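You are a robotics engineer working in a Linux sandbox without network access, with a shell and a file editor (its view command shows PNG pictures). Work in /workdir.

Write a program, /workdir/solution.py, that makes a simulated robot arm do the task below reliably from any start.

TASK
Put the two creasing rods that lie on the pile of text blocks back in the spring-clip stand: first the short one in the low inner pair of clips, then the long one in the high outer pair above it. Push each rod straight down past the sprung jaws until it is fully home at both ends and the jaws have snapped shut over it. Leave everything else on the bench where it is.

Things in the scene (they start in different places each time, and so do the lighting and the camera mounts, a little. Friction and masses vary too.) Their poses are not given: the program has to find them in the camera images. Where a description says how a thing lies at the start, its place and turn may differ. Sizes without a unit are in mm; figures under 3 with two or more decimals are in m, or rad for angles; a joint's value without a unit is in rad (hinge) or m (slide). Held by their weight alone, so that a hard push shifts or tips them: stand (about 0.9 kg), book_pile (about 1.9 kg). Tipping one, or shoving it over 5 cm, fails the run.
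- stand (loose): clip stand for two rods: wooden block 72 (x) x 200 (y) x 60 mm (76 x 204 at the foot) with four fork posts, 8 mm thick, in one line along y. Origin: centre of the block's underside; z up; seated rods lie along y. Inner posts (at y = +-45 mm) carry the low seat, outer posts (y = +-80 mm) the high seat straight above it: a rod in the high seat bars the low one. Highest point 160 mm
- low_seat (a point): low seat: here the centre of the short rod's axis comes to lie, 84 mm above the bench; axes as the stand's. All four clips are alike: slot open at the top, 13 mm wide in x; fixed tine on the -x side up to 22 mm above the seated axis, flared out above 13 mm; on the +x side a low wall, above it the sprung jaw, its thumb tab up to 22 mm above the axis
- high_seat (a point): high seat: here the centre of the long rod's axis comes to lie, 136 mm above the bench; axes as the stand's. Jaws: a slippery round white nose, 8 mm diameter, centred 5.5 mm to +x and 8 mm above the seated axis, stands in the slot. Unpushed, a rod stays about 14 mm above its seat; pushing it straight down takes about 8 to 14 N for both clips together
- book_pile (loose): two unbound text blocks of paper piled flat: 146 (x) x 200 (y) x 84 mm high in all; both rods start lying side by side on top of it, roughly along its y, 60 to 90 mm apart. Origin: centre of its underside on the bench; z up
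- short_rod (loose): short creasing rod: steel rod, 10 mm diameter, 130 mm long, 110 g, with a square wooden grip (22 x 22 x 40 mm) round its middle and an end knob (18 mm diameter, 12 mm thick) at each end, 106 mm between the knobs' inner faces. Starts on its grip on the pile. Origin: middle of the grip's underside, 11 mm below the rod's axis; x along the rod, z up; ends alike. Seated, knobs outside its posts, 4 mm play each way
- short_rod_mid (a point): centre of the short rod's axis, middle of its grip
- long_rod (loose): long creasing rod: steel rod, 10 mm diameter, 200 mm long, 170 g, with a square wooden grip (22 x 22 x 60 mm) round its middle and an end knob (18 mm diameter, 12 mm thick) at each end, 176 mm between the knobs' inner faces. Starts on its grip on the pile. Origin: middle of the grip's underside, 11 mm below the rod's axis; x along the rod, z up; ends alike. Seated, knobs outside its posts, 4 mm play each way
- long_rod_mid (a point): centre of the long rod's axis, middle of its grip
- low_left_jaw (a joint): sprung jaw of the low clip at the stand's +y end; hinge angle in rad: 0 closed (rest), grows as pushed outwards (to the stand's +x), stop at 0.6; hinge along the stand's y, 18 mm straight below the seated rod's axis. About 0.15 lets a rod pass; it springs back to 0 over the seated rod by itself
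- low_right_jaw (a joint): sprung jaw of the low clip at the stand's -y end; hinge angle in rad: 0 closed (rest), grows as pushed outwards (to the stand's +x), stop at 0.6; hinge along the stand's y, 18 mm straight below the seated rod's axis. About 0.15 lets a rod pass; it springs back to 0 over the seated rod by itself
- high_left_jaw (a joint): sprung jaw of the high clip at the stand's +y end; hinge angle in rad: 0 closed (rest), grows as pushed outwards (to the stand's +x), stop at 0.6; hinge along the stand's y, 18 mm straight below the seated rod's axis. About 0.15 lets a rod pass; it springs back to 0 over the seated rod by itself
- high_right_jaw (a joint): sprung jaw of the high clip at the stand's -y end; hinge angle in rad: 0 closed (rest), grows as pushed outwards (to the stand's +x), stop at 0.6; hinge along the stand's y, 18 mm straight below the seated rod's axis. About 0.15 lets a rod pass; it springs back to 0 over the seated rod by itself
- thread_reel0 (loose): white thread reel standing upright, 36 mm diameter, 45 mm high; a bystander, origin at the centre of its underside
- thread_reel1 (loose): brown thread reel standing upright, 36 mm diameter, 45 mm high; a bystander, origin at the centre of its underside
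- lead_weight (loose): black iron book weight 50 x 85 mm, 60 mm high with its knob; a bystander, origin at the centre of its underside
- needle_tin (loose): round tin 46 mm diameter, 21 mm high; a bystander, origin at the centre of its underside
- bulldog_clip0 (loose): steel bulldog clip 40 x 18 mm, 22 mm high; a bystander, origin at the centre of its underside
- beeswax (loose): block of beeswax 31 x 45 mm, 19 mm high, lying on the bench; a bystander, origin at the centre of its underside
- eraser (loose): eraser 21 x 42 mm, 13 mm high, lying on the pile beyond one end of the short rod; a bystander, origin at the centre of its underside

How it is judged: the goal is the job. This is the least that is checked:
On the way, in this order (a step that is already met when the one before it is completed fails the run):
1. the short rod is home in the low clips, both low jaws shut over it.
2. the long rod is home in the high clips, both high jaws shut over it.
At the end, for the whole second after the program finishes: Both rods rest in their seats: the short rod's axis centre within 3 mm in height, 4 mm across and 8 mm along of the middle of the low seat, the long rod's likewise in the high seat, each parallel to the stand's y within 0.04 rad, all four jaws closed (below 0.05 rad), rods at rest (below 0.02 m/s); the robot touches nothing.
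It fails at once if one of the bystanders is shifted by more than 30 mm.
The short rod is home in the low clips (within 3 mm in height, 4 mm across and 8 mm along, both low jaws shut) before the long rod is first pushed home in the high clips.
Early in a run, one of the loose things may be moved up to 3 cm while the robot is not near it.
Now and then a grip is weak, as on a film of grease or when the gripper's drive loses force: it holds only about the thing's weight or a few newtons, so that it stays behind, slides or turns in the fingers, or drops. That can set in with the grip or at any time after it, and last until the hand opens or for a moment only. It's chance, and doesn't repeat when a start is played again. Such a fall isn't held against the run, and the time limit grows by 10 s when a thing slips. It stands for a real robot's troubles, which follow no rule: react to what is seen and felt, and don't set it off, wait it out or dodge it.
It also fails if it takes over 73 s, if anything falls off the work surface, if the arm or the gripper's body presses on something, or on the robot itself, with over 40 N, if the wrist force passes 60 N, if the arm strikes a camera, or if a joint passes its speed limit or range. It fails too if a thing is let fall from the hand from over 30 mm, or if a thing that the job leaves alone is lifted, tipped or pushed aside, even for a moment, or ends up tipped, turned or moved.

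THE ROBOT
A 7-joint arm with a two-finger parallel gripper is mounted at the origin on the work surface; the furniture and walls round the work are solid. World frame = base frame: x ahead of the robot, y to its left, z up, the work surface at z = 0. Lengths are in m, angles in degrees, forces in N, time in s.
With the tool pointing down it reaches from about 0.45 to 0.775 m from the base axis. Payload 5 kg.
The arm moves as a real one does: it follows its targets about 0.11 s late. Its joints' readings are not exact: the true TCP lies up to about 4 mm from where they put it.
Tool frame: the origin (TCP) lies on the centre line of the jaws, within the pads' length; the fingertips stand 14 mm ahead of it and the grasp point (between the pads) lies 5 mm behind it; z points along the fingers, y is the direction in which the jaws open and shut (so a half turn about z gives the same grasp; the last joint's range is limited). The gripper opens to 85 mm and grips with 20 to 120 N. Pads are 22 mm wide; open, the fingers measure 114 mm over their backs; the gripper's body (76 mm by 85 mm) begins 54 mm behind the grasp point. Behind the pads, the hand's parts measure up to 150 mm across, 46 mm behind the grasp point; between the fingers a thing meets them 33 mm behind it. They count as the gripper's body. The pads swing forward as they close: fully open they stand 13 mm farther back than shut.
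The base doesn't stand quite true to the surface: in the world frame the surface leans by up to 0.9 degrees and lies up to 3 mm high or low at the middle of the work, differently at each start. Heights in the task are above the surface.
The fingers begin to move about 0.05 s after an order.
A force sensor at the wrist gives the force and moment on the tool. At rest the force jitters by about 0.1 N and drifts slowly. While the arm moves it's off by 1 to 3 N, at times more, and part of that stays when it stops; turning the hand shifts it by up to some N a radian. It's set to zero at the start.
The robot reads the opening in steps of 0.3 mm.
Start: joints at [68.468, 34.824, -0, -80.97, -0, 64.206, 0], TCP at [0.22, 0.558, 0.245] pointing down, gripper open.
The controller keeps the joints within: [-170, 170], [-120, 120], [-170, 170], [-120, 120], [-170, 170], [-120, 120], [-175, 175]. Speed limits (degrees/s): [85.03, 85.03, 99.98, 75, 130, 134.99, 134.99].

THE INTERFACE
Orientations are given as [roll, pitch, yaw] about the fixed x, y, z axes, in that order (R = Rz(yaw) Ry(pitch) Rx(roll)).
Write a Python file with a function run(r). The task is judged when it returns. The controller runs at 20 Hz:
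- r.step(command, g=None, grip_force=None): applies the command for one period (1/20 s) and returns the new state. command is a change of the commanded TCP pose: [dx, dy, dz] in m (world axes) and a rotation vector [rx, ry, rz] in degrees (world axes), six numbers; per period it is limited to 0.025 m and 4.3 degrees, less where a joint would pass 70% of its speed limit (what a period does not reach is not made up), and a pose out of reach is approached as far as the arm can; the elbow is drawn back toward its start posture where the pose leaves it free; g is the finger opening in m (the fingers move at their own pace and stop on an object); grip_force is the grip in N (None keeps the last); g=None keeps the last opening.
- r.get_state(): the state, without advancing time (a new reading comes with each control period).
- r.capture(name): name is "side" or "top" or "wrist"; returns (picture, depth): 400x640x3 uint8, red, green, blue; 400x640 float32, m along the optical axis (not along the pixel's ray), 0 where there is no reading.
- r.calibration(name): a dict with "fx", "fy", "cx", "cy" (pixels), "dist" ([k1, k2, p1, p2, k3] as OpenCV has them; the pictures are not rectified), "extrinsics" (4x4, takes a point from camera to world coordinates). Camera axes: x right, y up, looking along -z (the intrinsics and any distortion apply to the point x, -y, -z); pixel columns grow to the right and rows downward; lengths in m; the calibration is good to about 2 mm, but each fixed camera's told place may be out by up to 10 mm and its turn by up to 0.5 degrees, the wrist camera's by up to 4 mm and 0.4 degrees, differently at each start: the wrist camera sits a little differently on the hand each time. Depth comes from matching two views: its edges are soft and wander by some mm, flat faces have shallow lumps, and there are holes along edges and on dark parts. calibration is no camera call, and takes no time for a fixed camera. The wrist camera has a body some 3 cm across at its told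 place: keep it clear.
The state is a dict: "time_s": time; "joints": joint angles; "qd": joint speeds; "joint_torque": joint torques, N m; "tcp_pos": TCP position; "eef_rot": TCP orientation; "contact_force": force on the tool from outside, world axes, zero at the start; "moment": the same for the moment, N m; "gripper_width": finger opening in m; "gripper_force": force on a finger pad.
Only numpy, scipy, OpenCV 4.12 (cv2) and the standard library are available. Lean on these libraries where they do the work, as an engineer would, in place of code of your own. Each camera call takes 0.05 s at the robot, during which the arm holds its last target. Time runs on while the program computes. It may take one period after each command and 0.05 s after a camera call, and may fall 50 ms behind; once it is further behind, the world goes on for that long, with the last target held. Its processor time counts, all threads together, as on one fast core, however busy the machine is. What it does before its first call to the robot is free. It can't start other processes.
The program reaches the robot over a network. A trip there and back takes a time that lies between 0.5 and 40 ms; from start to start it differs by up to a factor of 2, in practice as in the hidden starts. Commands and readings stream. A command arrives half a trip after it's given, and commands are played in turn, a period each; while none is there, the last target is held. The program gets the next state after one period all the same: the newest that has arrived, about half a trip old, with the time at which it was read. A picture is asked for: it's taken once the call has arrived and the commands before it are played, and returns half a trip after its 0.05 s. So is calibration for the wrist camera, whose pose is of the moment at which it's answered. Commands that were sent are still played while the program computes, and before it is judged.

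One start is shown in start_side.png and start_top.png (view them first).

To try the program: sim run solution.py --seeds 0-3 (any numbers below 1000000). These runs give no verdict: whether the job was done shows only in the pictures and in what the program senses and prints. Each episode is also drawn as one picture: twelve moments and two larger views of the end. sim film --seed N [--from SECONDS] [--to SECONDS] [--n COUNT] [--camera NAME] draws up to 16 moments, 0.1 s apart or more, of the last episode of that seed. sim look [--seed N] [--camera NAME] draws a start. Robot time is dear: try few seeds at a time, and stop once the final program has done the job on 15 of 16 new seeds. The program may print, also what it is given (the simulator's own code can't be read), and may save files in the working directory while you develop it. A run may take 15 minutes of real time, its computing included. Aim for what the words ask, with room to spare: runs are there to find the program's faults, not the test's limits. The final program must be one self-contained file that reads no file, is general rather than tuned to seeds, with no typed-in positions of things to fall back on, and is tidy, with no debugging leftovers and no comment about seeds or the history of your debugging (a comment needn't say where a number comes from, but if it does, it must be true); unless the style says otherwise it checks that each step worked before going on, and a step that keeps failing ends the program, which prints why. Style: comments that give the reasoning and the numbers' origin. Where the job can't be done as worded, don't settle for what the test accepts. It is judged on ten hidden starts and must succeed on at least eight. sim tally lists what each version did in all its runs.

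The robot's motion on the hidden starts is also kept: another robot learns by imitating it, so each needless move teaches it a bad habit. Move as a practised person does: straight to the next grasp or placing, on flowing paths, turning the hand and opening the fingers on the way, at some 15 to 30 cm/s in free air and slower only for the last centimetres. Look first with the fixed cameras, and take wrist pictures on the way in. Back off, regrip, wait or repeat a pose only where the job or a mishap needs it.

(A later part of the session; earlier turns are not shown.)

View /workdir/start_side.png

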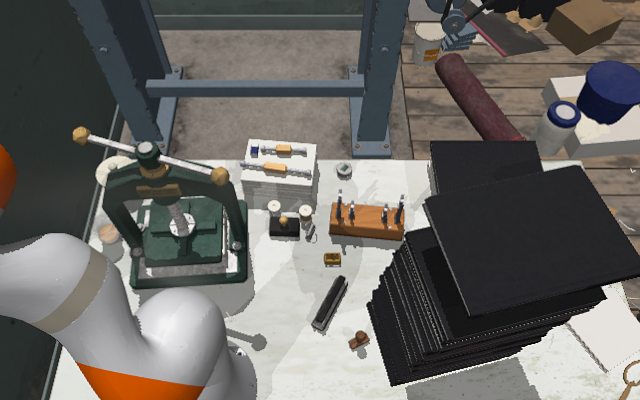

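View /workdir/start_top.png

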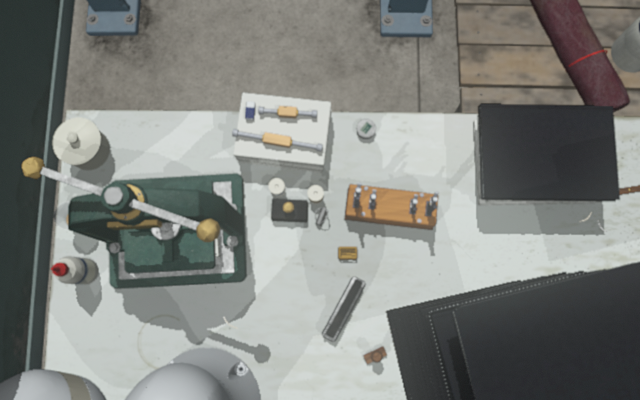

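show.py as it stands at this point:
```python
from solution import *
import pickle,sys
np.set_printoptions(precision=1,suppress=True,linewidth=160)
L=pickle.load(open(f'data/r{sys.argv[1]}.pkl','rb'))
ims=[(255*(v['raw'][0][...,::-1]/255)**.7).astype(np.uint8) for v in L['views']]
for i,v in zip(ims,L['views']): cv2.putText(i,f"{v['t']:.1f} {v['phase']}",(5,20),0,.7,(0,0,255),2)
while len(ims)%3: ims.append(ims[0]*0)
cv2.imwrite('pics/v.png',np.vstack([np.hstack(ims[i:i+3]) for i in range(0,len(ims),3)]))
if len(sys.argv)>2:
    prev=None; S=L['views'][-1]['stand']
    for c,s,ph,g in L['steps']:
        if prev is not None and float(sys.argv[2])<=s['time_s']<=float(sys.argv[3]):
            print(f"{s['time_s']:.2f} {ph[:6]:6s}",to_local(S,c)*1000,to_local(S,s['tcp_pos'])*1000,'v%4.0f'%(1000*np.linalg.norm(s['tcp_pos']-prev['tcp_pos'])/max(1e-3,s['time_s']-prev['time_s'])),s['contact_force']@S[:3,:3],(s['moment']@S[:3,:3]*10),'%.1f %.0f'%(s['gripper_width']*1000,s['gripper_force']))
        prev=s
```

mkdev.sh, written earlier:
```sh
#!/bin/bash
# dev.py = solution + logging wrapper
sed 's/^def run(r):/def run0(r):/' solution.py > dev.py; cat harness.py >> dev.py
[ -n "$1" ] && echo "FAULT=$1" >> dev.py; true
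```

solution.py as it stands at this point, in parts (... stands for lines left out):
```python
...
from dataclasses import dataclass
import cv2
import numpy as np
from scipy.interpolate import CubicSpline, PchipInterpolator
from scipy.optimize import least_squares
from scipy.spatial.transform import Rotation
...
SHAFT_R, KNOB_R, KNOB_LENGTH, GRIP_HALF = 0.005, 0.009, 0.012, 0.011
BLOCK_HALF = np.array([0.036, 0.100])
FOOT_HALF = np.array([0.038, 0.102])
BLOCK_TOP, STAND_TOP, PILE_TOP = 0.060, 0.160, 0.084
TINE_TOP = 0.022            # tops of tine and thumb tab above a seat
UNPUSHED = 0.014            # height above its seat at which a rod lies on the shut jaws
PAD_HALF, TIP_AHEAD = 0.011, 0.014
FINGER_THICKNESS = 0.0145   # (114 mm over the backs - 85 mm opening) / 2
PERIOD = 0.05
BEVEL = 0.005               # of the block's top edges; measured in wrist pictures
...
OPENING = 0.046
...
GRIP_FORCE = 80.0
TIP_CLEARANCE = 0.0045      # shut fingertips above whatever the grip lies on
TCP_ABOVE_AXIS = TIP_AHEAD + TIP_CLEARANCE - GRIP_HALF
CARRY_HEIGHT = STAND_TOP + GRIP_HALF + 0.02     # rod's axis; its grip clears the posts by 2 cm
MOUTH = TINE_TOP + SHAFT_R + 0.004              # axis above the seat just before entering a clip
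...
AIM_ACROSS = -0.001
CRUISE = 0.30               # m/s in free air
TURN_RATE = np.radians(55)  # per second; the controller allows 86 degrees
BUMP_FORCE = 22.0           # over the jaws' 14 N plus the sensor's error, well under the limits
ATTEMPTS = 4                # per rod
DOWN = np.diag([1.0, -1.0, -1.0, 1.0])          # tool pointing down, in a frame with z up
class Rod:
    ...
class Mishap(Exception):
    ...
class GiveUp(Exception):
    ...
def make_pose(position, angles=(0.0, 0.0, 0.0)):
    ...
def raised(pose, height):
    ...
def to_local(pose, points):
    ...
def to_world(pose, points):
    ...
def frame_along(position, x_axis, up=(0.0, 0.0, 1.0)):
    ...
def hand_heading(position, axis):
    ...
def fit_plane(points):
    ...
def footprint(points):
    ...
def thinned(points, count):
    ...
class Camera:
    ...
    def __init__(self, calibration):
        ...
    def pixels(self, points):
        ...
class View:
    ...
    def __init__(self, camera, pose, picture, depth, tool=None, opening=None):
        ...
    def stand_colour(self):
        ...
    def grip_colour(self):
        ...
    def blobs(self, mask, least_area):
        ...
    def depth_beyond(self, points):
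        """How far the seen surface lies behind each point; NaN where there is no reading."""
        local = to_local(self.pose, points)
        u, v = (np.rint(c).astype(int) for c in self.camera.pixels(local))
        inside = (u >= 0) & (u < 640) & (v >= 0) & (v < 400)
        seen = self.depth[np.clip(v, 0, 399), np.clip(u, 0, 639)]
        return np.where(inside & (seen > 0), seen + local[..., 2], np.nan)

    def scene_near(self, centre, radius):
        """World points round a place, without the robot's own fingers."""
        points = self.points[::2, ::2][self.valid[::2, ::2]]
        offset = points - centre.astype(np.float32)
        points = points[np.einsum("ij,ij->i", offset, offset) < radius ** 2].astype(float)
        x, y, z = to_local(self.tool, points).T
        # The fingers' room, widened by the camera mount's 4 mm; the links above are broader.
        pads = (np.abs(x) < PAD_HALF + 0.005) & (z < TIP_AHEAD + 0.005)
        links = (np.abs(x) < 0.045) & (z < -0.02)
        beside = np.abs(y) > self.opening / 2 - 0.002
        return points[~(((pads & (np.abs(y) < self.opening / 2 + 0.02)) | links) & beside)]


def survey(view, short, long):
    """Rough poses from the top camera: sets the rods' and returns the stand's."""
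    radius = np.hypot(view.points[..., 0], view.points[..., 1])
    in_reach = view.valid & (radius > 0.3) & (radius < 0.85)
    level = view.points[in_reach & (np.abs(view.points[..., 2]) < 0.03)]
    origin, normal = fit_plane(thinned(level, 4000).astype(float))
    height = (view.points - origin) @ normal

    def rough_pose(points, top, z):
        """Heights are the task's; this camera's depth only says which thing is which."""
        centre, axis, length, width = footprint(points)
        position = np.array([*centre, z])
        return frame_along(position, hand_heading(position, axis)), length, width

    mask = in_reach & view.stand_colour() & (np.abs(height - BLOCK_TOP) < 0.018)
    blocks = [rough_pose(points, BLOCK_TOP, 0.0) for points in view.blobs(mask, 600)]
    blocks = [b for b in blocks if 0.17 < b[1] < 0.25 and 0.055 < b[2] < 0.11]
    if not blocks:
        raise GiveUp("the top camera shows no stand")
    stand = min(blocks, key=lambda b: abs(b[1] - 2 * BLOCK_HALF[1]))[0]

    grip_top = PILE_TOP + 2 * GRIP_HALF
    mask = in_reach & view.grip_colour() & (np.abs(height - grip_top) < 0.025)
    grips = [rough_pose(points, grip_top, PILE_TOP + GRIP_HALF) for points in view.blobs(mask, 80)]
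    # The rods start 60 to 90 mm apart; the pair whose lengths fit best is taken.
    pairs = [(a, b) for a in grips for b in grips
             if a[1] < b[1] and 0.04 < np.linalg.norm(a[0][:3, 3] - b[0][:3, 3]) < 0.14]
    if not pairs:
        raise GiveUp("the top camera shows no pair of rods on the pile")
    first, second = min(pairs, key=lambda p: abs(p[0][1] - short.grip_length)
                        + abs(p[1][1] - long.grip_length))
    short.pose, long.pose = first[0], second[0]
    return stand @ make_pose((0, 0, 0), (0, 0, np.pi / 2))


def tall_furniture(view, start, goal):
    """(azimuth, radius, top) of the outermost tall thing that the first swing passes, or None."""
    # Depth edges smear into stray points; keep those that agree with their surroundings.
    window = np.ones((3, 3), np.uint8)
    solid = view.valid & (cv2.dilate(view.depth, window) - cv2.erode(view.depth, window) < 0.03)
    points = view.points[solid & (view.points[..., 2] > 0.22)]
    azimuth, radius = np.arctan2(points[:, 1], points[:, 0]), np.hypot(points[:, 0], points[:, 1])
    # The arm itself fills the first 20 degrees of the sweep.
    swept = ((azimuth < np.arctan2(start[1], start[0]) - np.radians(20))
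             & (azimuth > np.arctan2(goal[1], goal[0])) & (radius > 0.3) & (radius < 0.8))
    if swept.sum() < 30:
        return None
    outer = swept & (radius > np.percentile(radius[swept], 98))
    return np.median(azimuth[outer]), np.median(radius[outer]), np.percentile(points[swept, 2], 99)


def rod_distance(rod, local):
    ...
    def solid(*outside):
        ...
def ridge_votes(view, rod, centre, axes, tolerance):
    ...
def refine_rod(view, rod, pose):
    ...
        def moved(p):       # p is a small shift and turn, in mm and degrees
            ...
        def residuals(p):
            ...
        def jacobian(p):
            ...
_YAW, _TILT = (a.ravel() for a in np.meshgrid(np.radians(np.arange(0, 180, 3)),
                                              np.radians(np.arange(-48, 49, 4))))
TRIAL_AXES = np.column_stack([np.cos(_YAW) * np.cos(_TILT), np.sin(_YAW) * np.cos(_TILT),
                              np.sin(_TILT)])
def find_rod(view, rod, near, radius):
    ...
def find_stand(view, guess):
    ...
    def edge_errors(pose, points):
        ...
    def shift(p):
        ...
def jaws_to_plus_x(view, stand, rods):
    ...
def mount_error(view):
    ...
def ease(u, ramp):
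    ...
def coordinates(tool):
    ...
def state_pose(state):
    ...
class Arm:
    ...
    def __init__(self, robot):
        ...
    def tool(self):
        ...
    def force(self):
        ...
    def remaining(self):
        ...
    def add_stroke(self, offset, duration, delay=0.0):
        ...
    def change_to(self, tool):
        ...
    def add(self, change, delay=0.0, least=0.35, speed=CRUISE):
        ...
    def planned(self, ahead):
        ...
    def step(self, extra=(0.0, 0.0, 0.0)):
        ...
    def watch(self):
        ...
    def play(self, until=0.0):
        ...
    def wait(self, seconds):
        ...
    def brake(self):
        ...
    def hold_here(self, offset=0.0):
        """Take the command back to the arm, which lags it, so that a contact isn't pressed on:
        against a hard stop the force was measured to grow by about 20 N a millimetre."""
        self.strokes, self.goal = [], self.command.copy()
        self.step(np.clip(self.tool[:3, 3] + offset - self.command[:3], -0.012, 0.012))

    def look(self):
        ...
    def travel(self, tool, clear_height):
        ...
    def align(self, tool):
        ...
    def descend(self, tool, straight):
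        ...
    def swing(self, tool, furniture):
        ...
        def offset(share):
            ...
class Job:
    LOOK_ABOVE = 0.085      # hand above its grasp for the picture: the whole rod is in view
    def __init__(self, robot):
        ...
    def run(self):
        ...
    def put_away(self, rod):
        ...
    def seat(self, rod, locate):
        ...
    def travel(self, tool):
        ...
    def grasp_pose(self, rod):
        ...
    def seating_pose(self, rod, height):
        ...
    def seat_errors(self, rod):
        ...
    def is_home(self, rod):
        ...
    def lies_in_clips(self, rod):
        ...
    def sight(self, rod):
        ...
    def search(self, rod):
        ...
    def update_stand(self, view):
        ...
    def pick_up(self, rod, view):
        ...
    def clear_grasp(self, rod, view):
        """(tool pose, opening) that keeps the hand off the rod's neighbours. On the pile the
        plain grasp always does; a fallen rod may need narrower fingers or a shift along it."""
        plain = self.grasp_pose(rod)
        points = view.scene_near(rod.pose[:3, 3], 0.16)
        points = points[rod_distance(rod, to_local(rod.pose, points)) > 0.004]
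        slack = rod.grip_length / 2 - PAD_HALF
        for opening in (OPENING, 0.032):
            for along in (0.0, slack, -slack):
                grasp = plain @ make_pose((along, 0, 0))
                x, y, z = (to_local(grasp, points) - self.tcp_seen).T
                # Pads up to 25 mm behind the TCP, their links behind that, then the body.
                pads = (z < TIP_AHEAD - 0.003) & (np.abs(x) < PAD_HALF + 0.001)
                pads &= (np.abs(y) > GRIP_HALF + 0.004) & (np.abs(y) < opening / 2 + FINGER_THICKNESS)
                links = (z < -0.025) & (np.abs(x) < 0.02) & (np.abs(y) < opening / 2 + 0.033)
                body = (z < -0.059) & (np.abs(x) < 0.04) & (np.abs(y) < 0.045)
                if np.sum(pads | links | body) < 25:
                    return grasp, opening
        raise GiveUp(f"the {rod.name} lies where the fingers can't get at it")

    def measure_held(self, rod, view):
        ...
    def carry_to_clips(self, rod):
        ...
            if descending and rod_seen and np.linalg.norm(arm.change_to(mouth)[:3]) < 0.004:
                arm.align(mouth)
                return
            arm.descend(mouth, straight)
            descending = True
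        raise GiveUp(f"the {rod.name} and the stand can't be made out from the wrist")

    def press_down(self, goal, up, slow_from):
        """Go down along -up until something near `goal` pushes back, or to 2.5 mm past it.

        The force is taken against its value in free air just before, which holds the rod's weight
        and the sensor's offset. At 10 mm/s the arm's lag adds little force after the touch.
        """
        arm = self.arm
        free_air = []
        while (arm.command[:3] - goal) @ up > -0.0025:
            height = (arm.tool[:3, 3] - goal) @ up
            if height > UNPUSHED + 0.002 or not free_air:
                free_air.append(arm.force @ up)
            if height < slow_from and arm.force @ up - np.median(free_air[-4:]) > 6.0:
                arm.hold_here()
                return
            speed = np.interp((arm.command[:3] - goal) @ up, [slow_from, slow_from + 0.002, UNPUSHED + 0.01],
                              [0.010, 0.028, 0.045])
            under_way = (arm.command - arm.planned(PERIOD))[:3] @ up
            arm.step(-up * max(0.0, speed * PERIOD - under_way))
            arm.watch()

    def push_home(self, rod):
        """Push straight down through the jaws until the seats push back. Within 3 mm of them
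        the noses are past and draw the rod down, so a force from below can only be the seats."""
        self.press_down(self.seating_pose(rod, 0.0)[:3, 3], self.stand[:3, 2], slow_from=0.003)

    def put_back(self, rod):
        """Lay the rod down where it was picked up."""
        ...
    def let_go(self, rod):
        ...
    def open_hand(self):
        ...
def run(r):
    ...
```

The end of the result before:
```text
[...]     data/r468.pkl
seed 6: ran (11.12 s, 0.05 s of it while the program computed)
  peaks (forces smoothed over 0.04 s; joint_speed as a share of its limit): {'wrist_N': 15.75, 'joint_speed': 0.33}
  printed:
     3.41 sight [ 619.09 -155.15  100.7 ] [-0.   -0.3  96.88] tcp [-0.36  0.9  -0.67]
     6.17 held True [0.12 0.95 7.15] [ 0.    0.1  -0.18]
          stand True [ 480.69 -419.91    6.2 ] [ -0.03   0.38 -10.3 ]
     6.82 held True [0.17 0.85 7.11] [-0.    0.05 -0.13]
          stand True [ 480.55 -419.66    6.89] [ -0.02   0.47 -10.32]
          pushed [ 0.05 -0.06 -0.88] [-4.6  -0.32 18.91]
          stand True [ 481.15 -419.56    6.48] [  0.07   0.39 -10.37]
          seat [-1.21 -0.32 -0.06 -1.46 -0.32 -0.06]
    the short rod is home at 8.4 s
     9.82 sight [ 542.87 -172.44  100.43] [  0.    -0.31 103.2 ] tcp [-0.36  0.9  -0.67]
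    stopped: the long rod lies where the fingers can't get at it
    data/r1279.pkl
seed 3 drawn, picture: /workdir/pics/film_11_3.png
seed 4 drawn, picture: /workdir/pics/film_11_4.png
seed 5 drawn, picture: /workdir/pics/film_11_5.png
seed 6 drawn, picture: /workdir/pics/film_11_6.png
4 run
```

```bash
cd /workdir; cat > c.py <<'E'
from solution import *
import pickle,sys
np.set_printoptions(precision=1,suppress=True,linewidth=160)
def views(n):
    L=pickle.load(open(f'data/r{n}.pkl','rb')); c=Camera(L['cal_wrist'])
    return [(View(c,v['pose'],*v['raw'],v['tool'],v['opening']),v) for v in L['views']]
rods=[Rod("short rod", 0.130, 0.040, post=0.045, seat=0.084),Rod("long rod", 0.200, 0.060, post=0.080, seat=0.136)]
if __name__=='__main__':
  for n,k in ((4908,0),(6605,0),(468,0),(1279,1)):
    v,m=views(n)[-1]; rod=rods[k]; rod.pose=find_rod(v,rod,m['rods'][k][:3,3],.07)
    j=Job.__new__(Job); j.tcp_seen=mount_error(v); g=j.grasp_pose(rod)
    points = v.scene_near(rod.pose[:3, 3], 0.16)
    points = points[rod_distance(rod, to_local(rod.pose, points)) > 0.004]
    x,y,z=(to_local(g,points)-j.tcp_seen).T; opening=.046
    pads = (z < TIP_AHEAD - 0.003) & (np.abs(x) < PAD_HALF + 0.001)&(np.abs(y) > GRIP_HALF + 0.004) & (np.abs(y) < opening / 2 + FINGER_THICKNESS)
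    links = (z < -0.025) & (np.abs(x) < 0.02) & (np.abs(y) < opening / 2 + 0.033)
    body = (z < -0.059) & (np.abs(x) < 0.04) & (np.abs(y) < 0.045)
    print(pads.sum(),links.sum(),body.sum()); q=to_local(v.tool,points[pads|links|body]); print(q[::len(q)//8]*1000)
    try: print(j.clear_grasp(rod,v)[1])
    except GiveUp as e: print(e)
E
python3 c.py
```

```text
36 109 117
[[-15.3  29.   56. ]
 [-15.4  45.7  32.6]
 [ -8.3  47.4 -12.5]
 [ 14.4  20.9 -50.8]
 [ 16.8  20.  -55.7]
 [  0.5  20.4 -41.3]
 [  3.5   9.8 -54.6]
 [ -7.7   7.5 -45.1]
 [-10.    0.8 -44.6]]
the short rod lies where the fingers can't get at it
0 39 85
[[  1.   25.1  27.8]
 [ 15.1 -20.7 -46.2]
 [ 17.2  19.9 -49.3]
 [ 13.9 -19.4 -47.2]
 [ 18.1  19.3 -52.7]
 [ 17.1  18.8 -53.1]
 [ 17.5  20.7 -54.3]
 [  5.5   7.7 -51.7]
 [  0.7  -4.7 -48.5]]
the short rod lies where the fingers can't get at it
0 0 37
[[  5.6  25.3  23. ]
 [  1.6  56.5 -16.2]
 [ 14.6 -20.1 -43.9]
 [ 17.7 -18.8 -48.5]
 [ 17.7  20.5 -49.1]
 [ 18.9  20.5 -51.4]
 [ 18.7  20.5 -51.9]
 [ 19.   19.2 -53. ]
 [ 14.8  18.9 -49.6]
 [  2.1  13.1 -47.6]]
the short rod lies where the fingers can't get at it
22 46 84
[[-39.3 -50.1  97.5]
 [ -5.2 -28.9  33.1]
 [-15.6  27.2  31.3]
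 [-20.3  26.2  21. ]
 [-45.9  31.2  44.1]
 [ -9.2 -54.8 -16.8]
 [-16.6  25.4 -17.2]
 [ -5.3 -19.1 -49. ]
 [-16.1  -6.6 -39.9]]
the long rod lies where the fingers can't get at it
```

```bash
cd /workdir; cat > ed.py <<'E'
s=open('solution.py').read()
def rep(a,b):
    global s
    assert s.count(a)==1,a
    s=s.replace(a,b)
def between(a,b,new):
    global s
    i=s.index(a); j=s.index(b,i); s=s[:i]+new+s[j:]
def save(): open('solution.py','w').write(s)
E
python3 - <<'E'
from ed import *
between("    def scene_near(self, centre, radius):","def survey(",'''    def solid(self, step):
        """Pixels whose depth is within `step` of their neighbours'. Depth edges smear into
        stray points in mid-air, which must not be taken for obstacles."""
        window = np.ones((3, 3), np.uint8)
        return self.valid & (cv2.dilate(self.depth, window) - cv2.erode(self.depth, window) < step)

    def scene_near(self, centre, radius, mask=None):
        """World points round a place, without the robot's own hand."""
        points = self.points[::2, ::2][(self.valid if mask is None else mask)[::2, ::2]]
        offset = points - centre.astype(np.float32)
        points = points[np.einsum("ij,ij->i", offset, offset) < radius ** 2].astype(float)
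        x, y, z = np.abs(to_local(self.tool, points) * (1, 1, 0)).T + [[0], [0], [0]]
        z = to_local(self.tool, points)[:, 2]
        # The hand's room, widened by the camera mount's 4 mm; it is broader behind the pads.
        pads = (x < PAD_HALF + 0.005) & (z < TIP_AHEAD + 0.005) & (y < self.opening / 2 + 0.02)
        links = (x < 0.045) & (y < 0.08) & (z < -0.012)
        return points[~(((pads | links) & (y > self.opening / 2 - 0.002)) | (links & (z < -0.03)))]


''')
rep('''        x, y, z = np.abs(to_local(self.tool, points) * (1, 1, 0)).T + [[0], [0], [0]]
        z = to_local(self.tool, points)[:, 2]
''','''        local = to_local(self.tool, points)
        x, y, z = np.abs(local[:, 0]), np.abs(local[:, 1]), local[:, 2]
''')
between("    # Depth edges smear into stray points; keep","    azimuth, radius = np.arctan2(points","    points = view.points[view.solid(0.03) & (view.points[..., 2] > 0.22)]\n")
rep("view.scene_near(rod.pose[:3, 3], 0.16)","view.scene_near(rod.pose[:3, 3], 0.16, view.solid(0.005))")
save()
E
sed -i 's/0.16)$/0.16,v.solid(.005))/; s/q\[::len(q)\/\/8\]/q[:5]/' c.py; python3 c.py; ./mkdev.sh; sim run dev.py --seeds 3-6
```

```text
0 0 0
[]
0.046
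0 0 0
[]
0.046
0 0 0
[]
0.046
0 0 0
[]
0.046
seed 3: ran (17.1 s, 0.07 s of it while the program computed)
  peaks (forces smoothed over 0.04 s; joint_speed as a share of its limit): {'wrist_N': 16.43, 'joint_speed': 0.59}
  printed:
     4.08 sight [ 448.41 -317.7    96.27] [ -0.     0.09 118.16] tcp [ 0.26 -0.25 -0.19]
     6.53 held True [ 1.03 -0.25  7.88] [ 0.    0.12 -0.13]
          stand True [ 612.64 -179.87    4.66] [ 0.41 -1.05 -9.26]
     7.18 held True [ 0.75 -0.21  7.84] [ 0.   -0.03 -0.12]
          stand True [ 613.45 -180.06    4.98] [ 0.31 -1.19 -9.37]
          pushed [ 0.26 -0.02 -1.12] [-4.12 -0.48 19.68]
          stand True [ 614.24 -180.06    4.5 ] [ 0.4  -1.15 -9.41]
          seat [-1.77 -0.34 -0.17 -1.87 -0.34 -0.22]
    the short rod is home at 8.8 s
     10.34 sight [ 382.37 -360.14   94.69] [ -0.     0.17 118.71] tcp [ 0.26 -0.25 -0.19]
     13.19 held True [ 1.13 -0.43  7.61] [ 0.   -0.13  0.04]
          stand True [ 614.55 -180.3     4.43] [ 0.2  -1.24 -9.82]
     13.50 held True [ 1.07 -0.15  7.65] [ 0.   -0.07 -0.15]
          stand True [ 614.91 -180.08    4.85] [ 0.27 -1.17 -9.79]
          pushed [ 0.09 -0.03 -1.1 ] [-4.11 -0.76 17.75]
          stand True [ 615.94 -179.85    4.41] [  0.35  -1.17 -10.18]
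          seat [-1.68 -0.17 -0.29 -1.8  -0.17 -0.18]
    the long rod is home at 15.2 s
    data/r4908.pkl
seed 4: ran (16.36 s, 0.08 s of it while the program computed)
  peaks (forces smoothed over 0.04 s; joint_speed as a share of its limit): {'wrist_N': 17.05, 'joint_speed': 0.33}
  printed:
     3.49 sight [ 574.42 -174.77   95.09] [  0.     0.27 108.14] tcp [ 0.3  -0.36  2.08]
     6.09 held True [ 0.78 -0.36  9.76] [ 0.   -0.38 -0.14]
          stand True [ 508.98 -387.31    1.17] [-0.19  0.22 -0.16]
     6.75 held True [ 0.68 -0.33  9.74] [ 0.   -0.25 -0.18]
          stand True [ 509.07 -388.09    0.7 ] [-0.25  0.25 -0.23]
          pushed [ 0.14 -0.09  0.34] [-0.49  4.3  17.62]
          stand True [ 509.57 -387.92    1.46] [-0.1   0.34 -0.22]
          seat [-0.98 -0.33 -0.1  -0.99 -0.33 -0.04]
    the short rod is home at 8.2 s
     9.75 sight [ 642.85 -148.11   94.42] [ 0.    0.19 94.6 ] tcp [ 0.3  -0.36  2.08]
     12.51 held True [ 0.43 -0.74  9.74] [ 0.   -0.13  0.25]
          stand True [ 508.98 -388.72    0.95] [-0.26  0.27 -0.24]
     12.81 held True [ 0.38 -0.76  9.72] [ 0.   -0.17 -0.01]
          stand True [ 509.93 -387.92    1.3 ] [-0.32  0.27 -0.34]
          pushed [ 0.18 -0.07 -0.44] [-0.77  4.25 20.01]
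          stand True [ 509.4  -387.55    1.15] [-0.17  0.33  0.05]
          seat [-1.08 -0.01 -0.07 -0.24 -0.01  0.25]
    the long rod is home at 14.4 s
    data/r6605.pkl
seed 5: ran (16.64 s, 0.12 s of it while the program computed)
  peaks (forces smoothed over 0.04 s; joint_speed as a share of its limit): {'wrist_N': 22.56, 'joint_speed': 0.44}
  printed:
     3.38 sight [ 567.81 -153.83   95.55] [ 0.   -0.46 85.91] tcp [2.49 0.67 1.3 ]
     6.03 held True [3.21 0.75 9.15] [ 0.   -0.39 -0.01]
          stand True [ 406.22 -365.84   -2.58] [  0.6    0.05 -10.41]
     6.78 held True [3.32 0.52 9.18] [ 0.   -0.35  0.08]
          stand True [ 406.21 -366.45   -3.12] [  0.59   0.04 -10.36]
          pushed [ 0.1  -0.04  0.1 ] [-3.87  1.71 26.6 ]
          stand True [ 406.26 -366.23   -2.36] [  0.67   0.07 -10.18]
          seat [-0.91  0.13 -0.04 -0.73  0.13 -0.09]
    the short rod is home at 8.3 s
     9.93 sight [ 643.91 -156.87   95.12] [ 0.   -0.56 79.46] tcp [2.49 0.67 1.3 ]
     12.78 held True [2.07 0.84 8.73] [ 0.   -0.16 -0.  ]
          stand True [ 406.58 -366.06   -2.87] [  0.5    0.08 -10.15]
     13.09 held True [1.86 0.62 8.82] [ 0.   -0.03  0.22]
          stand True [ 406.8  -366.53   -2.49] [  0.51   0.05 -10.43]
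          pushed [ 0.07 -0.01 -0.6 ] [-3.8   1.43 23.7 ]
          stand True [ 406.84 -366.     -2.59] [  0.56   0.02 -10.34]
          seat [-1.02 -0.82 -0.08 -1.01 -0.82  0.21]
    the long rod is home at 14.7 s
    data/r468.pkl
seed 6: ran (16.31 s, 0.12 s of it while the program computed)
  peaks (forces smoothed over 0.04 s; joint_speed as a share of its limit): {'wrist_N': 16.0, 'joint_speed': 0.33}
  printed:
     3.43 sight [ 619.2  -155.05  100.76] [-0.   -0.17 96.61] tcp [-0.24  0.95  1.14]
     6.19 held True [0.52 0.54 9.  ] [ 0.   -0.01  0.16]
          stand True [ 480.68 -419.95    6.23] [  0.02   0.37 -10.33]
     6.84 held True [0.32 1.   8.98] [ 0.   -0.01 -0.15]
          stand True [ 481.17 -419.62    6.92] [  0.02   0.39 -10.63]
          pushed [ 0.04 -0.02 -0.92] [-4.65 -0.33 19.27]
          stand True [ 481.36 -419.57    6.47] [  0.04   0.45 -10.42]
          seat [-1.16 -0.06 -0.04 -0.89 -0.06 -0.02]
    the short rod is home at 8.4 s
     9.85 sight [ 542.58 -172.36  100.69] [  0.    -0.21 103.65] tcp [-0.24  0.95  1.14]
     12.45 held True [2.3  0.69 8.69] [ 0.   -0.17  0.14]
          stand True [ 482.5  -419.26    6.08] [ -0.13   0.38 -10.58]
     12.75 held True [1.7  0.63 8.69] [ 0.   -0.08  0.21]
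          stand True [ 481.62 -419.58    6.36] [ -0.16   0.32 -10.36]
          pushed [ 0.15  0.02 -0.49] [-3.79 -0.61 18.74]
          stand True [ 481.56 -419.18    6.27] [ -0.     0.38 -10.08]
          seat [-1.48 -0.04 -0.01 -0.33 -0.04  0.18]
    the long rod is home at 14.4 s
    data/r1279.pkl
seed 3 drawn, picture: /workdir/pics/film_15_3.png
seed 4 drawn, picture: /workdir/pics/film_15_4.png
seed 5 drawn, picture: /workdir/pics/film_15_5.png
seed 6 drawn, picture: /workdir/pics/film_15_6.png
4 run
```

```bash
cd /workdir; python3 show.py 468 6.3 8.4; echo; python3 show.py 468 12.5 14.7;  echo; python3 show.py 468 3.1 4.7
```

```text
6.33 update [ -0.6   4.2 188.5] [ 11.5   2.8 197.7] v 163 [-1.1 -1.8  0.7] [-1.1 -0.  -0.8] 20.1 78
6.38 update [ -1.    4.1 180.6] [  4.9   3.4 193.4] v 158 [-1.6 -1.1  0.7] [-1.   1.  -0.9] 20.1 78
6.42 update [ -1.    4.1 171.3] [  1.3   3.8 187.2] v 143 [-0.5 -1.6 -0.2] [-0.9  0.5 -0.8] 20.1 78
6.47 update [ -1.    4.  161.4] [ -0.1   3.9 179.4] v 159 [ 0.6 -2.1 -0.5] [-1.  -0.2 -0.9] 20.1 78
6.53 update [ -0.9   3.9 151.6] [ -0.5   3.9 170.4] v 180 [ 1.8 -2.2 -1.4] [-1.1 -0.6 -0.9] 20.1 78
6.58 update [ -0.9   3.8 142.7] [ -0.7   3.9 160.8] v 191 [ 1.7 -2.1 -1.2] [-1.1 -0.7 -0.9] 20.1 78
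6.62 update [ -0.9   3.7 135.3] [ -0.8   3.8 151.5] v 187 [ 1.9 -0.6 -1.8] [-1.2 -0.8 -0.9] 20.1 78
6.67 update [ -0.9   3.7 129.9] [ -0.9   3.8 143. ] v 171 [ 1.8 -1.5 -1.9] [-1.1 -0.8 -0.9] 20.1 78
6.72 update [ -0.9   3.7 126.4] [ -1.    3.7 135.9] v 140 [ 1.1 -2.5 -1.7] [-1.2 -0.8 -0.9] 20.1 78
6.83 push_h [ -0.9   3.6 124.1] [ -1.1   3.8 127.5] v  78 [ 1.3 -1.8 -1.9] [-1.1 -0.7 -0.8] 20.1 78
6.88 push_h [ -1.    3.5 121.9] [ -1.    3.7 125.8] v  34 [ 1.5 -1.2 -1.1] [-1.1 -0.7 -0.8] 20.1 78
6.93 push_h [ -1.    3.3 119.6] [ -0.9   3.6 123.8] v  39 [ 1.2 -1.6 -1.2] [-1.2 -0.7 -0.8] 20.1 78
6.98 push_h [ -1.1   3.2 117.4] [ -1.    3.5 121.7] v  44 [ 1.2 -1.6 -1.1] [-1.1 -0.7 -0.8] 20.1 78
7.03 push_h [ -1.1   3.2 115.1] [ -1.    3.3 119.5] v  44 [ 1.6 -1.7 -1.2] [-1.2 -0.7 -0.9] 20.1 78
7.08 push_h [ -1.1   3.2 112.9] [ -1.1   3.2 117.2] v  45 [ 0.8 -2.  -1.2] [-1.2 -0.7 -0.8] 20.1 78
7.13 push_h [ -1.1   3.2 110.9] [ -1.1   3.2 115. ] v  44 [ 0.8 -2.1 -0.9] [-1.2 -0.7 -0.8] 20.1 78
7.18 push_h [ -1.1   3.2 108.9] [ -1.1   3.2 112.9] v  43 [ 0.6 -1.6 -0.9] [-1.2 -0.7 -0.9] 20.1 78
7.23 push_h [ -1.1   3.2 107. ] [ -1.1   3.2 110.8] v  42 [ 1.2 -1.9 -0.9] [-1.1 -0.7 -0.8] 20.1 78
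7.28 push_h [ -1.1   3.2 105.1] [ -1.1   3.2 108.8] v  39 [ 1.2 -2.  -0.8] [-1.2 -0.7 -0.8] 20.1 78
7.33 push_h [ -1.1   3.2 103.4] [ -1.2   3.2 106.9] v  38 [-5.9 -1.6  7.1] [-0.2 13.  -0.7] 20.1 79
7.38 push_h [ -1.1   3.2 101.7] [ -1.2   3.2 105.2] v  34 [-1.7 -2.   7.7] [-1.5  6.3 -0.5] 20.1 80
7.43 push_h [ -1.1   3.2 100.1] [ -1.2   3.1 103.5] v  35 [-2.1 -1.9  6.5] [-1.5  6.4 -0.4] 20.1 79
7.48 push_h [-1.1  3.2 98.6] [ -1.3   3.2 101.8] v  34 [-1.5 -1.7  4.5] [-1.5  5.7 -0.4] 20.1 79
7.53 push_h [-1.1  3.2 97.2] [ -1.3   3.2 100.1] v  33 [-1.5 -1.9  2.7] [-1.5  4.9 -0.4] 20.1 79
7.58 push_h [-1.1  3.2 95.9] [-1.2  3.2 98.6] v  31 [-0.9 -2.2  0.4] [-1.6  3.8 -0.5] 20.1 79
7.63 push_h [-1.1  3.2 95.3] [-1.2  3.2 97.2] v  28 [-0.3 -2.  -2.1] [-1.6  2.3 -0.5] 20.1 78
7.68 push_h [-1.1  3.2 94.8] [-1.2  3.2 96.1] v  22 [ 1.8 -1.7 -1.6] [-1.  -2.4 -0.8] 20.1 79
7.73 push_h [-1.1  3.2 94.3] [-1.1  3.3 95.3] v  15 [ 1.6 -1.5 -1.2] [-1.1 -1.1 -0.2] 20.1 79
7.78 push_h [-1.1  3.2 93.8] [-1.1  3.3 94.7] v  12 [ 1.6 -1.8 -0.9] [-1.1 -1.1 -0.3] 20.1 79
7.83 push_h [-1.1  3.2 93.3] [-1.1  3.2 94.2] v  10 [ 1.3 -1.7 -1. ] [-1.2 -0.9 -0.8] 20.1 79
7.88 push_h [-1.1  3.2 92.8] [-1.1  3.2 93.7] v  11 [ 1.6 -1.8 -0.9] [-1.3 -0.8 -1.3] 20.1 79
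7.93 push_h [-1.1  3.2 92.3] [-1.1  3.2 93.2] v   9 [ 1.3 -1.9  0.3] [-0.6 -0.8 -1.4] 20.1 79
7.98 push_h [-1.1  3.2 91.8] [-1.   3.2 92.9] v   7 [-1.3  0.1 16.2] [ 3.5  4.8 -0.6] 20.1 81
8.03 push_h [-1.   3.2 92.9] [-1.   3.2 92.6] v   5 [-3.9  1.7 26.6] [ 6.7 10.3 -0.7] 20.1 82
8.08 let_go [-1.   3.2 92.9] [-1.   3.2 92.8] v   4 [-1.5  0.1 14.6] [ 3.7  5.1 -0.8] 20.1 81
8.13 let_go [-1.   3.2 92.9] [-0.9  3.1 92.8] v   2 [ 1.  -1.5  0. ] [-1.1 -0.6 -0.8] 26.1 0
8.18 let_go [-1.   3.2 92.9] [-0.9  3.2 92.9] v   2 [ 1.2 -1.8  0.1] [-1.1 -0.7 -0.9] 33.6 0
8.23 let_go [-1.   3.2 92.9] [-1.   3.3 92.8] v   1 [ 1.2 -1.7  0. ] [-1.1 -0.7 -0.8] 41.0 0
8.33 sight  [-1.   3.2 93.1] [-1.   3.2 92.9] v   1 [ 1.1 -1.6  0.1] [-1.1 -0.7 -0.8] 45.9 0
8.38 sight  [-1.   3.2 94.8] [-1.   3.2 93. ] v   3 [ 1.2 -1.6 -0.8] [-1.2 -0.7 -0.8] 45.9 0

12.53 carry_ [ 19.   27.5 199.7] [ 36.   48.8 199.5] v 296 [ 1.4 -2.8 -2. ] [-1.5 -0.6 -0.9] 20.1 78
12.58 carry_ [ 12.1  18.7 199.8] [ 27.2  37.7 199.6] v 282 [ 0.6 -2.8 -1.4] [-1.9 -0.3 -0.9] 20.1 78
12.63 carry_ [  6.7  11.8 199.9] [ 19.3  27.6 199.7] v 256 [ 0.7 -3.9 -1.8] [-2.2  0.  -0.8] 20.1 78
12.68 carry_ [  2.9   6.9 199.9] [ 12.6  19.1 199.8] v 218 [-0.5 -4.1 -1.7] [-2.4  0.1 -0.8] 20.1 78
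12.73 carry_ [  0.6   3.9 199.9] [  7.3  12.4 199.8] v 170 [-0.2 -3.1 -1.6] [-2.4  0.3 -0.8] 20.1 78
12.83 update [ -0.5   2.6 199.6] [  1.5   5.  199.9] v  94 [ 0.7 -2.6 -1.4] [-1.9 -0.2 -0.8] 20.1 78
12.88 update [ -0.7   2.3 197.7] [  0.4   3.7 199.7] v  34 [ 0.8 -2.2 -0.8] [-1.4 -0.5 -0.8] 20.1 78
12.93 update [ -0.5   2.5 193.5] [ -0.2   2.9 198.8] v  28 [ 1.  -2.6 -0. ] [-1.5 -0.5 -0.9] 20.1 78
12.98 update [ -0.4   2.6 187.6] [ -0.3   2.5 196.5] v  48 [ 0.3 -2.1  0.2] [-1.4 -0.6 -0.9] 20.1 78
13.03 update [ -0.4   2.6 181.8] [ -0.3   2.5 192.3] v  83 [ 0.6 -1.8 -0.3] [-1.2 -0.8 -0.9] 20.1 78
13.14 push_h [ -0.4   2.5 177.6] [ -0.5   2.7 183.2] v  84 [ 0.7 -1.2 -1.7] [-1.1 -0.6 -0.9] 20.1 78
13.19 push_h [ -0.4   2.3 175.3] [ -0.4   2.6 180.6] v  52 [ 1.  -1.5 -1.7] [-1.1 -0.9 -0.9] 20.1 78
13.24 push_h [ -0.4   2.1 173.1] [ -0.4   2.5 177.8] v  57 [ 1.3 -1.3 -2. ] [-1.1 -0.8 -0.9] 20.1 78
13.29 push_h [ -0.4   1.9 170.8] [ -0.4   2.3 175.3] v  50 [ 0.9 -1.3 -1.8] [-1.2 -0.8 -0.9] 20.1 78
13.34 push_h [ -0.4   1.9 168.6] [ -0.4   2.1 173. ] v  47 [ 1.2 -1.4 -1.4] [-1.2 -0.8 -0.9] 20.1 78
13.39 push_h [ -0.4   1.9 166.3] [ -0.4   2.  170.7] v  46 [ 0.9 -1.8 -1.2] [-1.4 -0.7 -0.9] 20.1 78
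13.44 push_h [ -0.4   1.9 164.2] [ -0.4   1.9 168.4] v  45 [ 1.3 -1.6 -1.1] [-1.3 -0.7 -0.9] 20.1 78
13.49 push_h [ -0.4   1.9 162.1] [ -0.4   1.9 166.2] v  44 [ 1.4 -2.  -1.1] [-1.2 -0.7 -0.8] 20.1 78
13.54 push_h [ -0.4   1.9 160.2] [ -0.4   1.9 164.1] v  42 [ 1.  -1.8 -1. ] [-1.2 -0.7 -0.9] 20.1 78
13.59 push_h [ -0.4   1.9 158.3] [ -0.4   1.9 162. ] v  42 [ 0.9 -1.4 -1.1] [-1.2 -0.9 -0.9] 20.1 78
13.64 push_h [ -0.4   1.9 156.6] [ -0.4   1.9 160.1] v  39 [ 1.  -1.5 -1.5] [-1.2 -0.8 -0.9] 20.1 78
13.69 push_h [ -0.4   1.9 154.8] [ -0.5   1.9 158.3] v  37 [-1.5 -2.4  2.6] [-1.3  5.  -1.1] 20.1 79
13.74 push_h [ -0.4   1.9 153.2] [ -0.6   1.8 156.6] v  34 [-2.7 -2.1  7.1] [-1.2  8.5 -1.2] 20.1 79
13.79 push_h [ -0.4   1.9 151.7] [ -0.6   1.8 154.9] v  34 [-2.8 -2.   5.4] [-1.2  7.7 -1. ] 20.1 79
13.84 push_h [ -0.4   1.9 150.2] [ -0.6   1.8 153.3] v  33 [-2.4 -1.9  3.9] [-1.4  6.9 -1.1] 20.1 79
13.89 push_h [ -0.4   1.9 148.8] [ -0.6   1.8 151.7] v  32 [-2.  -1.8  1.9] [-1.3  6.  -1.1] 20.1 79
13.94 push_h [ -0.4   1.9 147.8] [ -0.6   1.9 150.2] v  30 [-1.3 -1.9 -0.4] [-1.5  4.9 -1.1] 20.1 79
13.99 push_h [ -0.4   1.9 147.3] [ -0.6   1.9 148.8] v  26 [-0.9 -1.9 -2.4] [-1.5  3.8 -1.3] 20.1 78
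14.04 push_h [ -0.4   1.9 146.8] [ -0.6   1.9 147.9] v  19 [-0.9 -1.8 -3.3] [-1.3  3.6 -1. ] 20.1 78
14.09 push_h [ -0.4   1.9 146.3] [ -0.6   2.  147.2] v  13 [-1.1 -1.9 -2.4] [-1.1  3.7 -1.3] 20.1 78
14.14 push_h [ -0.4   1.9 145.8] [ -0.6   1.9 146.7] v  10 [ 0.6 -1.7 -1.3] [-1.1 -0.3 -1. ] 20.1 79
14.19 push_h [ -0.4   1.9 145.3] [ -0.4   1.9 146.3] v  10 [ 1.2 -1.5 -1.1] [-1.2 -0.8 -1. ] 20.1 79
14.24 push_h [ -0.4   1.9 144.8] [ -0.4   1.9 145.8] v  10 [ 1.4 -1.5 -1.3] [-1.2 -0.8 -0.9] 20.1 79
14.29 push_h [ -0.4   1.9 144.3] [ -0.4   1.9 145.3] v  10 [ 1.4 -1.7 -1.4] [-1.2 -0.8 -0.8] 20.1 79
14.34 push_h [ -0.4   1.9 143.8] [ -0.4   1.9 144.8] v  10 [ 1.3 -1.8 -1.1] [-1.  -0.7 -0.9] 20.1 79
14.39 push_h [ -0.4   1.9 143.3] [ -0.4   1.8 144.4] v   8 [-1.4 -0.1 13.9] [ 2.8  5.2 -0.9] 20.1 80
14.44 push_h [ -0.4   1.8 144.4] [ -0.3   1.9 144.2] v   4 [-3.8  1.4 23.7] [ 6.1 10.4 -0.9] 20.1 82
14.49 let_go [ -0.4   1.8 144.4] [ -0.3   1.8 144.4] v   4 [-1.3  0.3 13. ] [ 3.8  5.  -0.9] 20.1 81
14.54 let_go [ -0.4   1.8 144.4] [ -0.3   1.8 144.3] v   1 [ 1.1 -1.7  0.2] [-1.2 -0.6 -0.9] 26.1 0
14.59 let_go [ -0.4   1.8 144.4] [ -0.3   1.9 144.4] v   1 [ 1.2 -1.7  0.1] [-1.2 -0.7 -0.8] 33.6 0
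14.64 let_go [ -0.4   1.8 144.4] [ -0.4   1.8 144.4] v   2 [ 1.3 -1.8  0.1] [-1.2 -0.7 -0.9] 41.0 0

3.12 sight  [131.5 320.  212.6] [133.  348.2 220.5] v 302 [ 2.3 -3.   0.6] [-0.8 -1.1 -0.8] 45.9 0
3.17 sight  [130.2 305.6 208.3] [132.4 333.7 216.4] v 302 [ 2.9 -3.2  1.5] [-1.  -1.1 -0.9] 45.9 0
3.23 sight  [128.5 291.5 203.9] [131.5 319.3 212.3] v 301 [ 2.2 -1.9  1.8] [-1.  -1.  -0.8] 45.9 0
3.27 sight  [126.5 278.3 199.8] [130.2 305.  208. ] v 300 [ 0.6 -1.4  2. ] [-1.2 -1.  -0.8] 45.9 0
3.33 sight  [124.5 266.8 196. ] [128.4 291.1 203.8] v 291 [ 0.5 -2.9  1.8] [-1.5 -0.9 -0.9] 45.9 0
3.42 pick_u [122.7 257.4 192.8] [125.1 270.4 197.3] v 220 [-0.  -3.4 -0.4] [-1.7 -0.6 -0.8] 45.9 0
3.48 pick_u [121.4 250.5 189.7] [124.1 264.4 195.2] v 128 [ 0.3 -0.5  0.4] [-0.4 -0.9 -0.9] 45.9 0
3.52 pick_u [120.7 246.  186.1] [122.8 257.4 192.5] v 153 [ 1.2 -2.2 -0.1] [-1.5 -0.6 -0.9] 45.9 0
3.58 pick_u [120.3 243.5 181.5] [121.7 251.2 189.3] v 141 [ 1.4 -3.4  0.4] [-1.9 -0.6 -0.9] 45.9 0
3.62 pick_u [120.1 242.5 175.5] [120.9 246.8 185.4] v 119 [ 0.4 -3.5  0.2] [-2.  -0.6 -0.9] 45.9 0
3.67 pick_u [120.1 242.3 168.1] [120.6 244.1 180.6] v 110 [ 1.  -2.1  0.6] [-1.9 -0.7 -0.8] 45.9 0
3.73 pick_u [120.1 242.2 159.2] [120.4 242.9 174.5] v 125 [ 1.7 -1.6  1.1] [-1.5 -0.8 -0.8] 45.9 0
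3.77 pick_u [120.1 242.2 149.5] [120.3 242.4 166.9] v 152 [ 2.  -1.7  0.7] [-1.3 -0.8 -0.9] 45.9 0
3.83 pick_u [120.1 242.1 139.5] [120.3 242.2 158.2] v 173 [ 1.5 -2.2 -0.2] [-1.2 -0.8 -0.9] 45.9 0
3.88 pick_u [120.1 242.  130.1] [120.3 242.1 148.8] v 189 [ 1.6 -1.2 -1. ] [-1.1 -0.8 -0.9] 45.9 0
3.92 pick_u [120.1 241.9 121.7] [120.3 242.  139.2] v 192 [ 0.7 -2.  -0.6] [-1.2 -0.8 -0.8] 45.9 0
3.98 pick_u [120.1 241.9 114.9] [120.2 242.  130.1] v 182 [ 2.1 -1.5 -1. ] [-1.2 -0.8 -0.9] 45.9 0
4.03 pick_u [120.1 241.8 110. ] [120.2 241.9 122.1] v 161 [ 2.3 -1.5 -1.2] [-1.2 -0.9 -0.9] 45.9 0
4.08 pick_u [120.1 241.8 106.9] [120.1 241.9 115.6] v 129 [ 2.1 -1.2 -0.9] [-1.1 -0.8 -0.8] 45.9 0
4.12 pick_u [120.1 241.8 105.3] [120.  241.8 110.7] v  98 [ 0.9 -1.6 -1.7] [-1.1 -0.8 -0.9] 45.9 0
4.17 pick_u [120.1 241.8 104.8] [120.  241.8 107.5] v  63 [ 1.3 -1.9 -1.1] [-1.1 -0.8 -0.8] 45.9 0
4.22 pick_u [120.1 241.8 104.8] [120.  241.7 105.9] v  34 [ 1.5 -1.7 -0.7] [-1.2 -0.8 -0.9] 45.9 0
4.28 pick_u [120.1 241.8 104.8] [120.  241.8 105.1] v  15 [ 1.2 -1.5 -0.6] [-1.1 -0.8 -0.8] 40.2 0
4.33 pick_u [120.1 241.8 104.8] [120.1 241.7 104.9] v   4 [ 1.3 -1.7 -0.1] [-1.1 -0.8 -0.8] 32.7 0
4.38 pick_u [120.1 241.8 104.8] [120.1 241.7 104.8] v   3 [ 1.4 -1.8 -0.1] [-1.2 -0.9 -0.8] 25.3 0
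4.42 pick_u [120.1 241.8 104.8] [120.2 241.8 105. ] v   5 [-0.5 -1.  11.8] [ 1.1  5.7 -0.9] 20.1 78
4.47 pick_u [120.1 241.8 104.8] [120.2 241.7 105. ] v   0 [-1.3 -1.1  9.4] [-0.4  4.7 -0.9] 20.1 78
4.53 carry_ [120.1 241.8 105.1] [120.2 241.7 105.1] v   1 [-1.1 -1.4  8.5] [-0.5  4.3 -0.9] 20.1 78
4.58 carry_ [120.1 241.8 107.1] [120.2 241.7 105.2] v   2 [ 1.7 -1.7 -1.1] [-1.2 -1.2 -0.9] 20.1 78
4.62 carry_ [120.1 241.8 112.2] [120.1 241.8 105.9] v  15 [ 1.7 -1.3 -3. ] [-1.1 -0.9 -0.9] 20.1 78
4.67 carry_ [120.1 241.9 120.8] [120.  241.8 108.6] v  54 [ 1.7 -1.4 -4.4] [-1.2 -0.8 -0.9] 20.1 78
```

```bash
cd /workdir; python3 - <<'E'
from ed import *
between("    def press_down(self","    def push_home(",'''    def press_down(self, goal, up, slow_from):
        """Go down along -up until something near `goal` pushes back, or to 2.5 mm past it.

        The force is taken against its value in free air just before, which holds the rod's weight
        and the sensor's offset. The arm runs on for about 0.1 s after a touch, so the last
        millimetres are made at 6 mm/s, which keeps the force near 15 N.
        """
        arm = self.arm
        free_air = []
        while (commanded := (arm.command[:3] - goal) @ up) > -0.0025:
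            height = (arm.tool[:3, 3] - goal) @ up
            if height > UNPUSHED + 0.002 or not free_air:
                free_air.append(arm.force @ up)
            if height < slow_from and arm.force @ up - np.median(free_air[-4:]) > 5.0:
                arm.hold_here()
                return
            arm.watch()
            speed = np.interp(commanded - slow_from, [-0.002, 0.0, 0.002, 0.02],
                              [0.006, 0.012, 0.028, 0.045])
            under_way = (arm.command - arm.planned(PERIOD))[:3] @ up
            arm.step(-up * max(0.0, speed * PERIOD - under_way))

''')
rep("about 20 N a millimetre","about 30 N a millimetre")
save()
E
cat >> harness.py <<'E'
class Fault:
    """which rod, when"""
    def __init__(s,plan): s.plan=plan; s.done=set(); s.until=0; s.g=None
    def __call__(s,job,g,f):
        a=job.arm; key=int(abs(LOG['cal_top']['extrinsics'][0,3])*1e6%1e4); t=a.state['time_s']
        if s.g is not None:
            if g==0 and t<s.until: return s.g,20
            s.g=None
        if not a.holding or job.held is None: return g,f
        k=1 if job.is_home(job.rods[0]) else 0
        if k in s.done: return g,f
        mode=s.plan[key][k]; p=a.tool[:3,3]; d=np.linalg.norm((p-job.stand[:3,3])[:2]); d0=np.linalg.norm((p-job.picked_from[:3,3])[:2]); h=p[2]-job.stand[2,3]-job.rods[k].seat-.008
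        go={'lift':p[2]>job.picked_from[2,3]+.0095,'early':d0>.03,'mid':d0>d,'late':d<.05,'above':d<.005 and h<.05,'push':d<.005 and h<.018,'none':False}[mode]
        if go:
            s.done.add(k); print(f' {t:.2f} FAULT',mode); s.g=.0235 if mode=='push' else .027; s.until=t+(5 if mode=='push' else .2); return s.g,20
        return g,f
E
./mkdev.sh "Fault({4908:('lift','push'),6605:('push','mid'),468:('mid','above'),1279:('late','early')})"; sim run dev.py --seeds 3-6 | grep -v -e 'held True' -e 'stand True'
```

```text
seed 3: ran (21.6 s, 0.07 s of it while the program computed)
  peaks (forces smoothed over 0.04 s; joint_speed as a share of its limit): {'wrist_N': 13.71, 'joint_speed': 0.58}
  printed:
     4.08 sight [ 448.22 -317.86   96.21] [  0.     0.12 118.  ] tcp [ 0.34 -0.05 -0.75]
     5.38 FAULT lift
    short rod, attempt 1, 5.9 s: it slipped out of the fingers
     6.33 search [ 453.34 -315.88   96.01] [  0.     0.34 117.64]
          pushed [ 0.18 -0.01 -1.05] [-2.79 -0.54 13.14]
          seat [-1.64 -0.03 -0.13 -2.16 -0.04 -0.26]
    the short rod is home at 11.4 s
     12.93 sight [ 382.3  -360.44   94.64] [  0.     0.17 118.59] tcp [ 0.34 -0.05 -0.75]
     16.59 FAULT push
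          pushed [-0.16 -0.    1.93] [-3.3  -0.68  2.01]
          seat [-1.42 -0.16 12.91 -1.97 -0.16 13.3 ]
    long rod, attempt 1, 17.4 s: its ends lie 13 and 13 mm above their seats
     17.50 search [ 608.94 -179.9   153.4 ] [-0.   -0.45 80.78]
          pushed [ 0.38  0.06 -0.2 ] [-3.29 -0.78 13.82]
          seat [-1.38  0.18 -0.29 -0.33  0.17 -0.15]
    the long rod is home at 19.6 s
    data/r4908.pkl
seed 4: ran (25.32 s, 0.23 s of it while the program computed)
  peaks (forces smoothed over 0.04 s; joint_speed as a share of its limit): {'wrist_N': 11.54, 'joint_speed': 0.39}
  printed:
     3.47 sight [ 574.25 -174.79   95.09] [  0.    -0.02 107.94] tcp [ 0.35 -0.32  1.56]
     7.28 FAULT push
          pushed [ 0.03 -0.02 -2.02] [ 1.76  2.02 -0.03]
          seat [-1.7  -0.17 13.54 -1.69 -0.17 13.46]
    short rod, attempt 1, 8.6 s: its ends lie 14 and 13 mm above their seats
     8.72 search [ 507.74 -387.89   98.93] [ 0.    0.11 90.27]
          pushed [ 0.06 -0.11 -0.14] [-0.18  3.63 13.57]
          seat [-1.45 -0.14 -0.22 -0.99 -0.15  0.06]
    the short rod is home at 10.8 s
     12.33 sight [ 643.05 -148.22   94.35] [ 0.    0.08 94.51] tcp [ 0.35 -0.32  1.56]
     14.63 FAULT mid
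    long rod, attempt 1, 15.2 s: it slipped out of the fingers
     18.12 sight [ 632.08 -308.84   11.67] [  0.    -0.53 158.78] tcp [ 0.35 -0.32  1.56]
     18.12 search [ 632.08 -308.84   11.67] [  0.    -0.53 158.78]
          pushed [ 0.17 -0.03 -0.41] [ 0.02  3.53 13.24]
          seat [-0.87  0.77  0.1  -0.13  0.77 -0.  ]
    the long rod is home at 23.4 s
    data/r6605.pkl
seed 5: stopped at 18.90 s: the force at the wrist passed 60 N (18.9 s, 0.07 s of it while the program computed)
  peaks (forces smoothed over 0.04 s; joint_speed as a share of its limit): {'wrist_N': 62.13, 'joint_speed': 0.43}
  printed:
     3.43 sight [ 567.76 -153.76   95.51] [ 0.   -0.6  85.88] tcp [2.48 0.56 1.83]
     5.63 FAULT mid
    short rod, attempt 1, 6.2 s: it slipped out of the fingers
     8.04 sight [ 579.06 -328.26    7.43] [  0.    -0.3  134.95] tcp [2.48 0.56 1.83]
     8.04 search [ 579.06 -328.26    7.43] [  0.    -0.3  134.95]
          pushed [ 0.13 -0.04 -0.64] [-1.74  0.33 17.12]
          seat [-1.51  0.19 -0.18 -1.6   0.19 -0.01]
    the short rod is home at 13.5 s
     15.20 sight [ 644.34 -157.06   95.1 ] [ 0.   -0.6  79.31] tcp [2.48 0.56 1.83]
     18.35 FAULT above
          pushed [ 0.53 -0.13 18.96] [-2.31  6.62 58.6 ]
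seed 6: ran (19.58 s, 0.17 s of it while the program computed)
  peaks (forces smoothed over 0.04 s; joint_speed as a share of its limit): {'wrist_N': 21.06, 'joint_speed': 0.55}
  printed:
     3.42 sight [ 619.17 -154.85  100.78] [ 0.   -0.29 96.76] tcp [-0.27  0.95 -0.83]
     6.03 FAULT late
    short rod, attempt 1, 6.6 s: it slipped out of the fingers
     9.44 sight [ 373.12 -256.48   16.37] [  0.    -0.58 152.37] tcp [-0.27  0.95 -0.83]
     9.44 search [ 373.12 -256.48   16.37] [  0.    -0.58 152.37]
          pushed [ 0.02 -0.03 -0.84] [-3.08 -1.14 12.67]
          seat [ -0.81 -28.54  -0.05  -1.05 -28.54   0.08]
    short rod, attempt 2, 15.3 s: its ends lie -0 and 0 mm above their seats
     15.40 search [ 480.38 -419.65   90.36] [-0.   -0.02 79.79]
          stand False [ 486.27 -391.65    6.42] [ -0.     0.4  -10.26]
          stand False [ 486.27 -391.65    6.42] [ -0.     0.4  -10.26]
          stand False [ 486.27 -391.65    6.42] [ -0.     0.4  -10.26]
          stand False [ 486.27 -391.65    6.42] [ -0.     0.4  -10.26]
          stand False [ 486.27 -391.65    6.42] [ -0.     0.4  -10.26]
          stand False [ 486.27 -391.65    6.42] [ -0.     0.4  -10.26]
    stopped: the short rod and the stand can't be made out from the wrist
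    data/r1279.pkl
seed 3 drawn, picture: /workdir/pics/film_19_3.png
seed 4 drawn, picture: /workdir/pics/film_19_4.png
seed 5 drawn, picture: /workdir/pics/film_19_5.png
seed 6 drawn, picture: /workdir/pics/film_19_6.png
4 run
```

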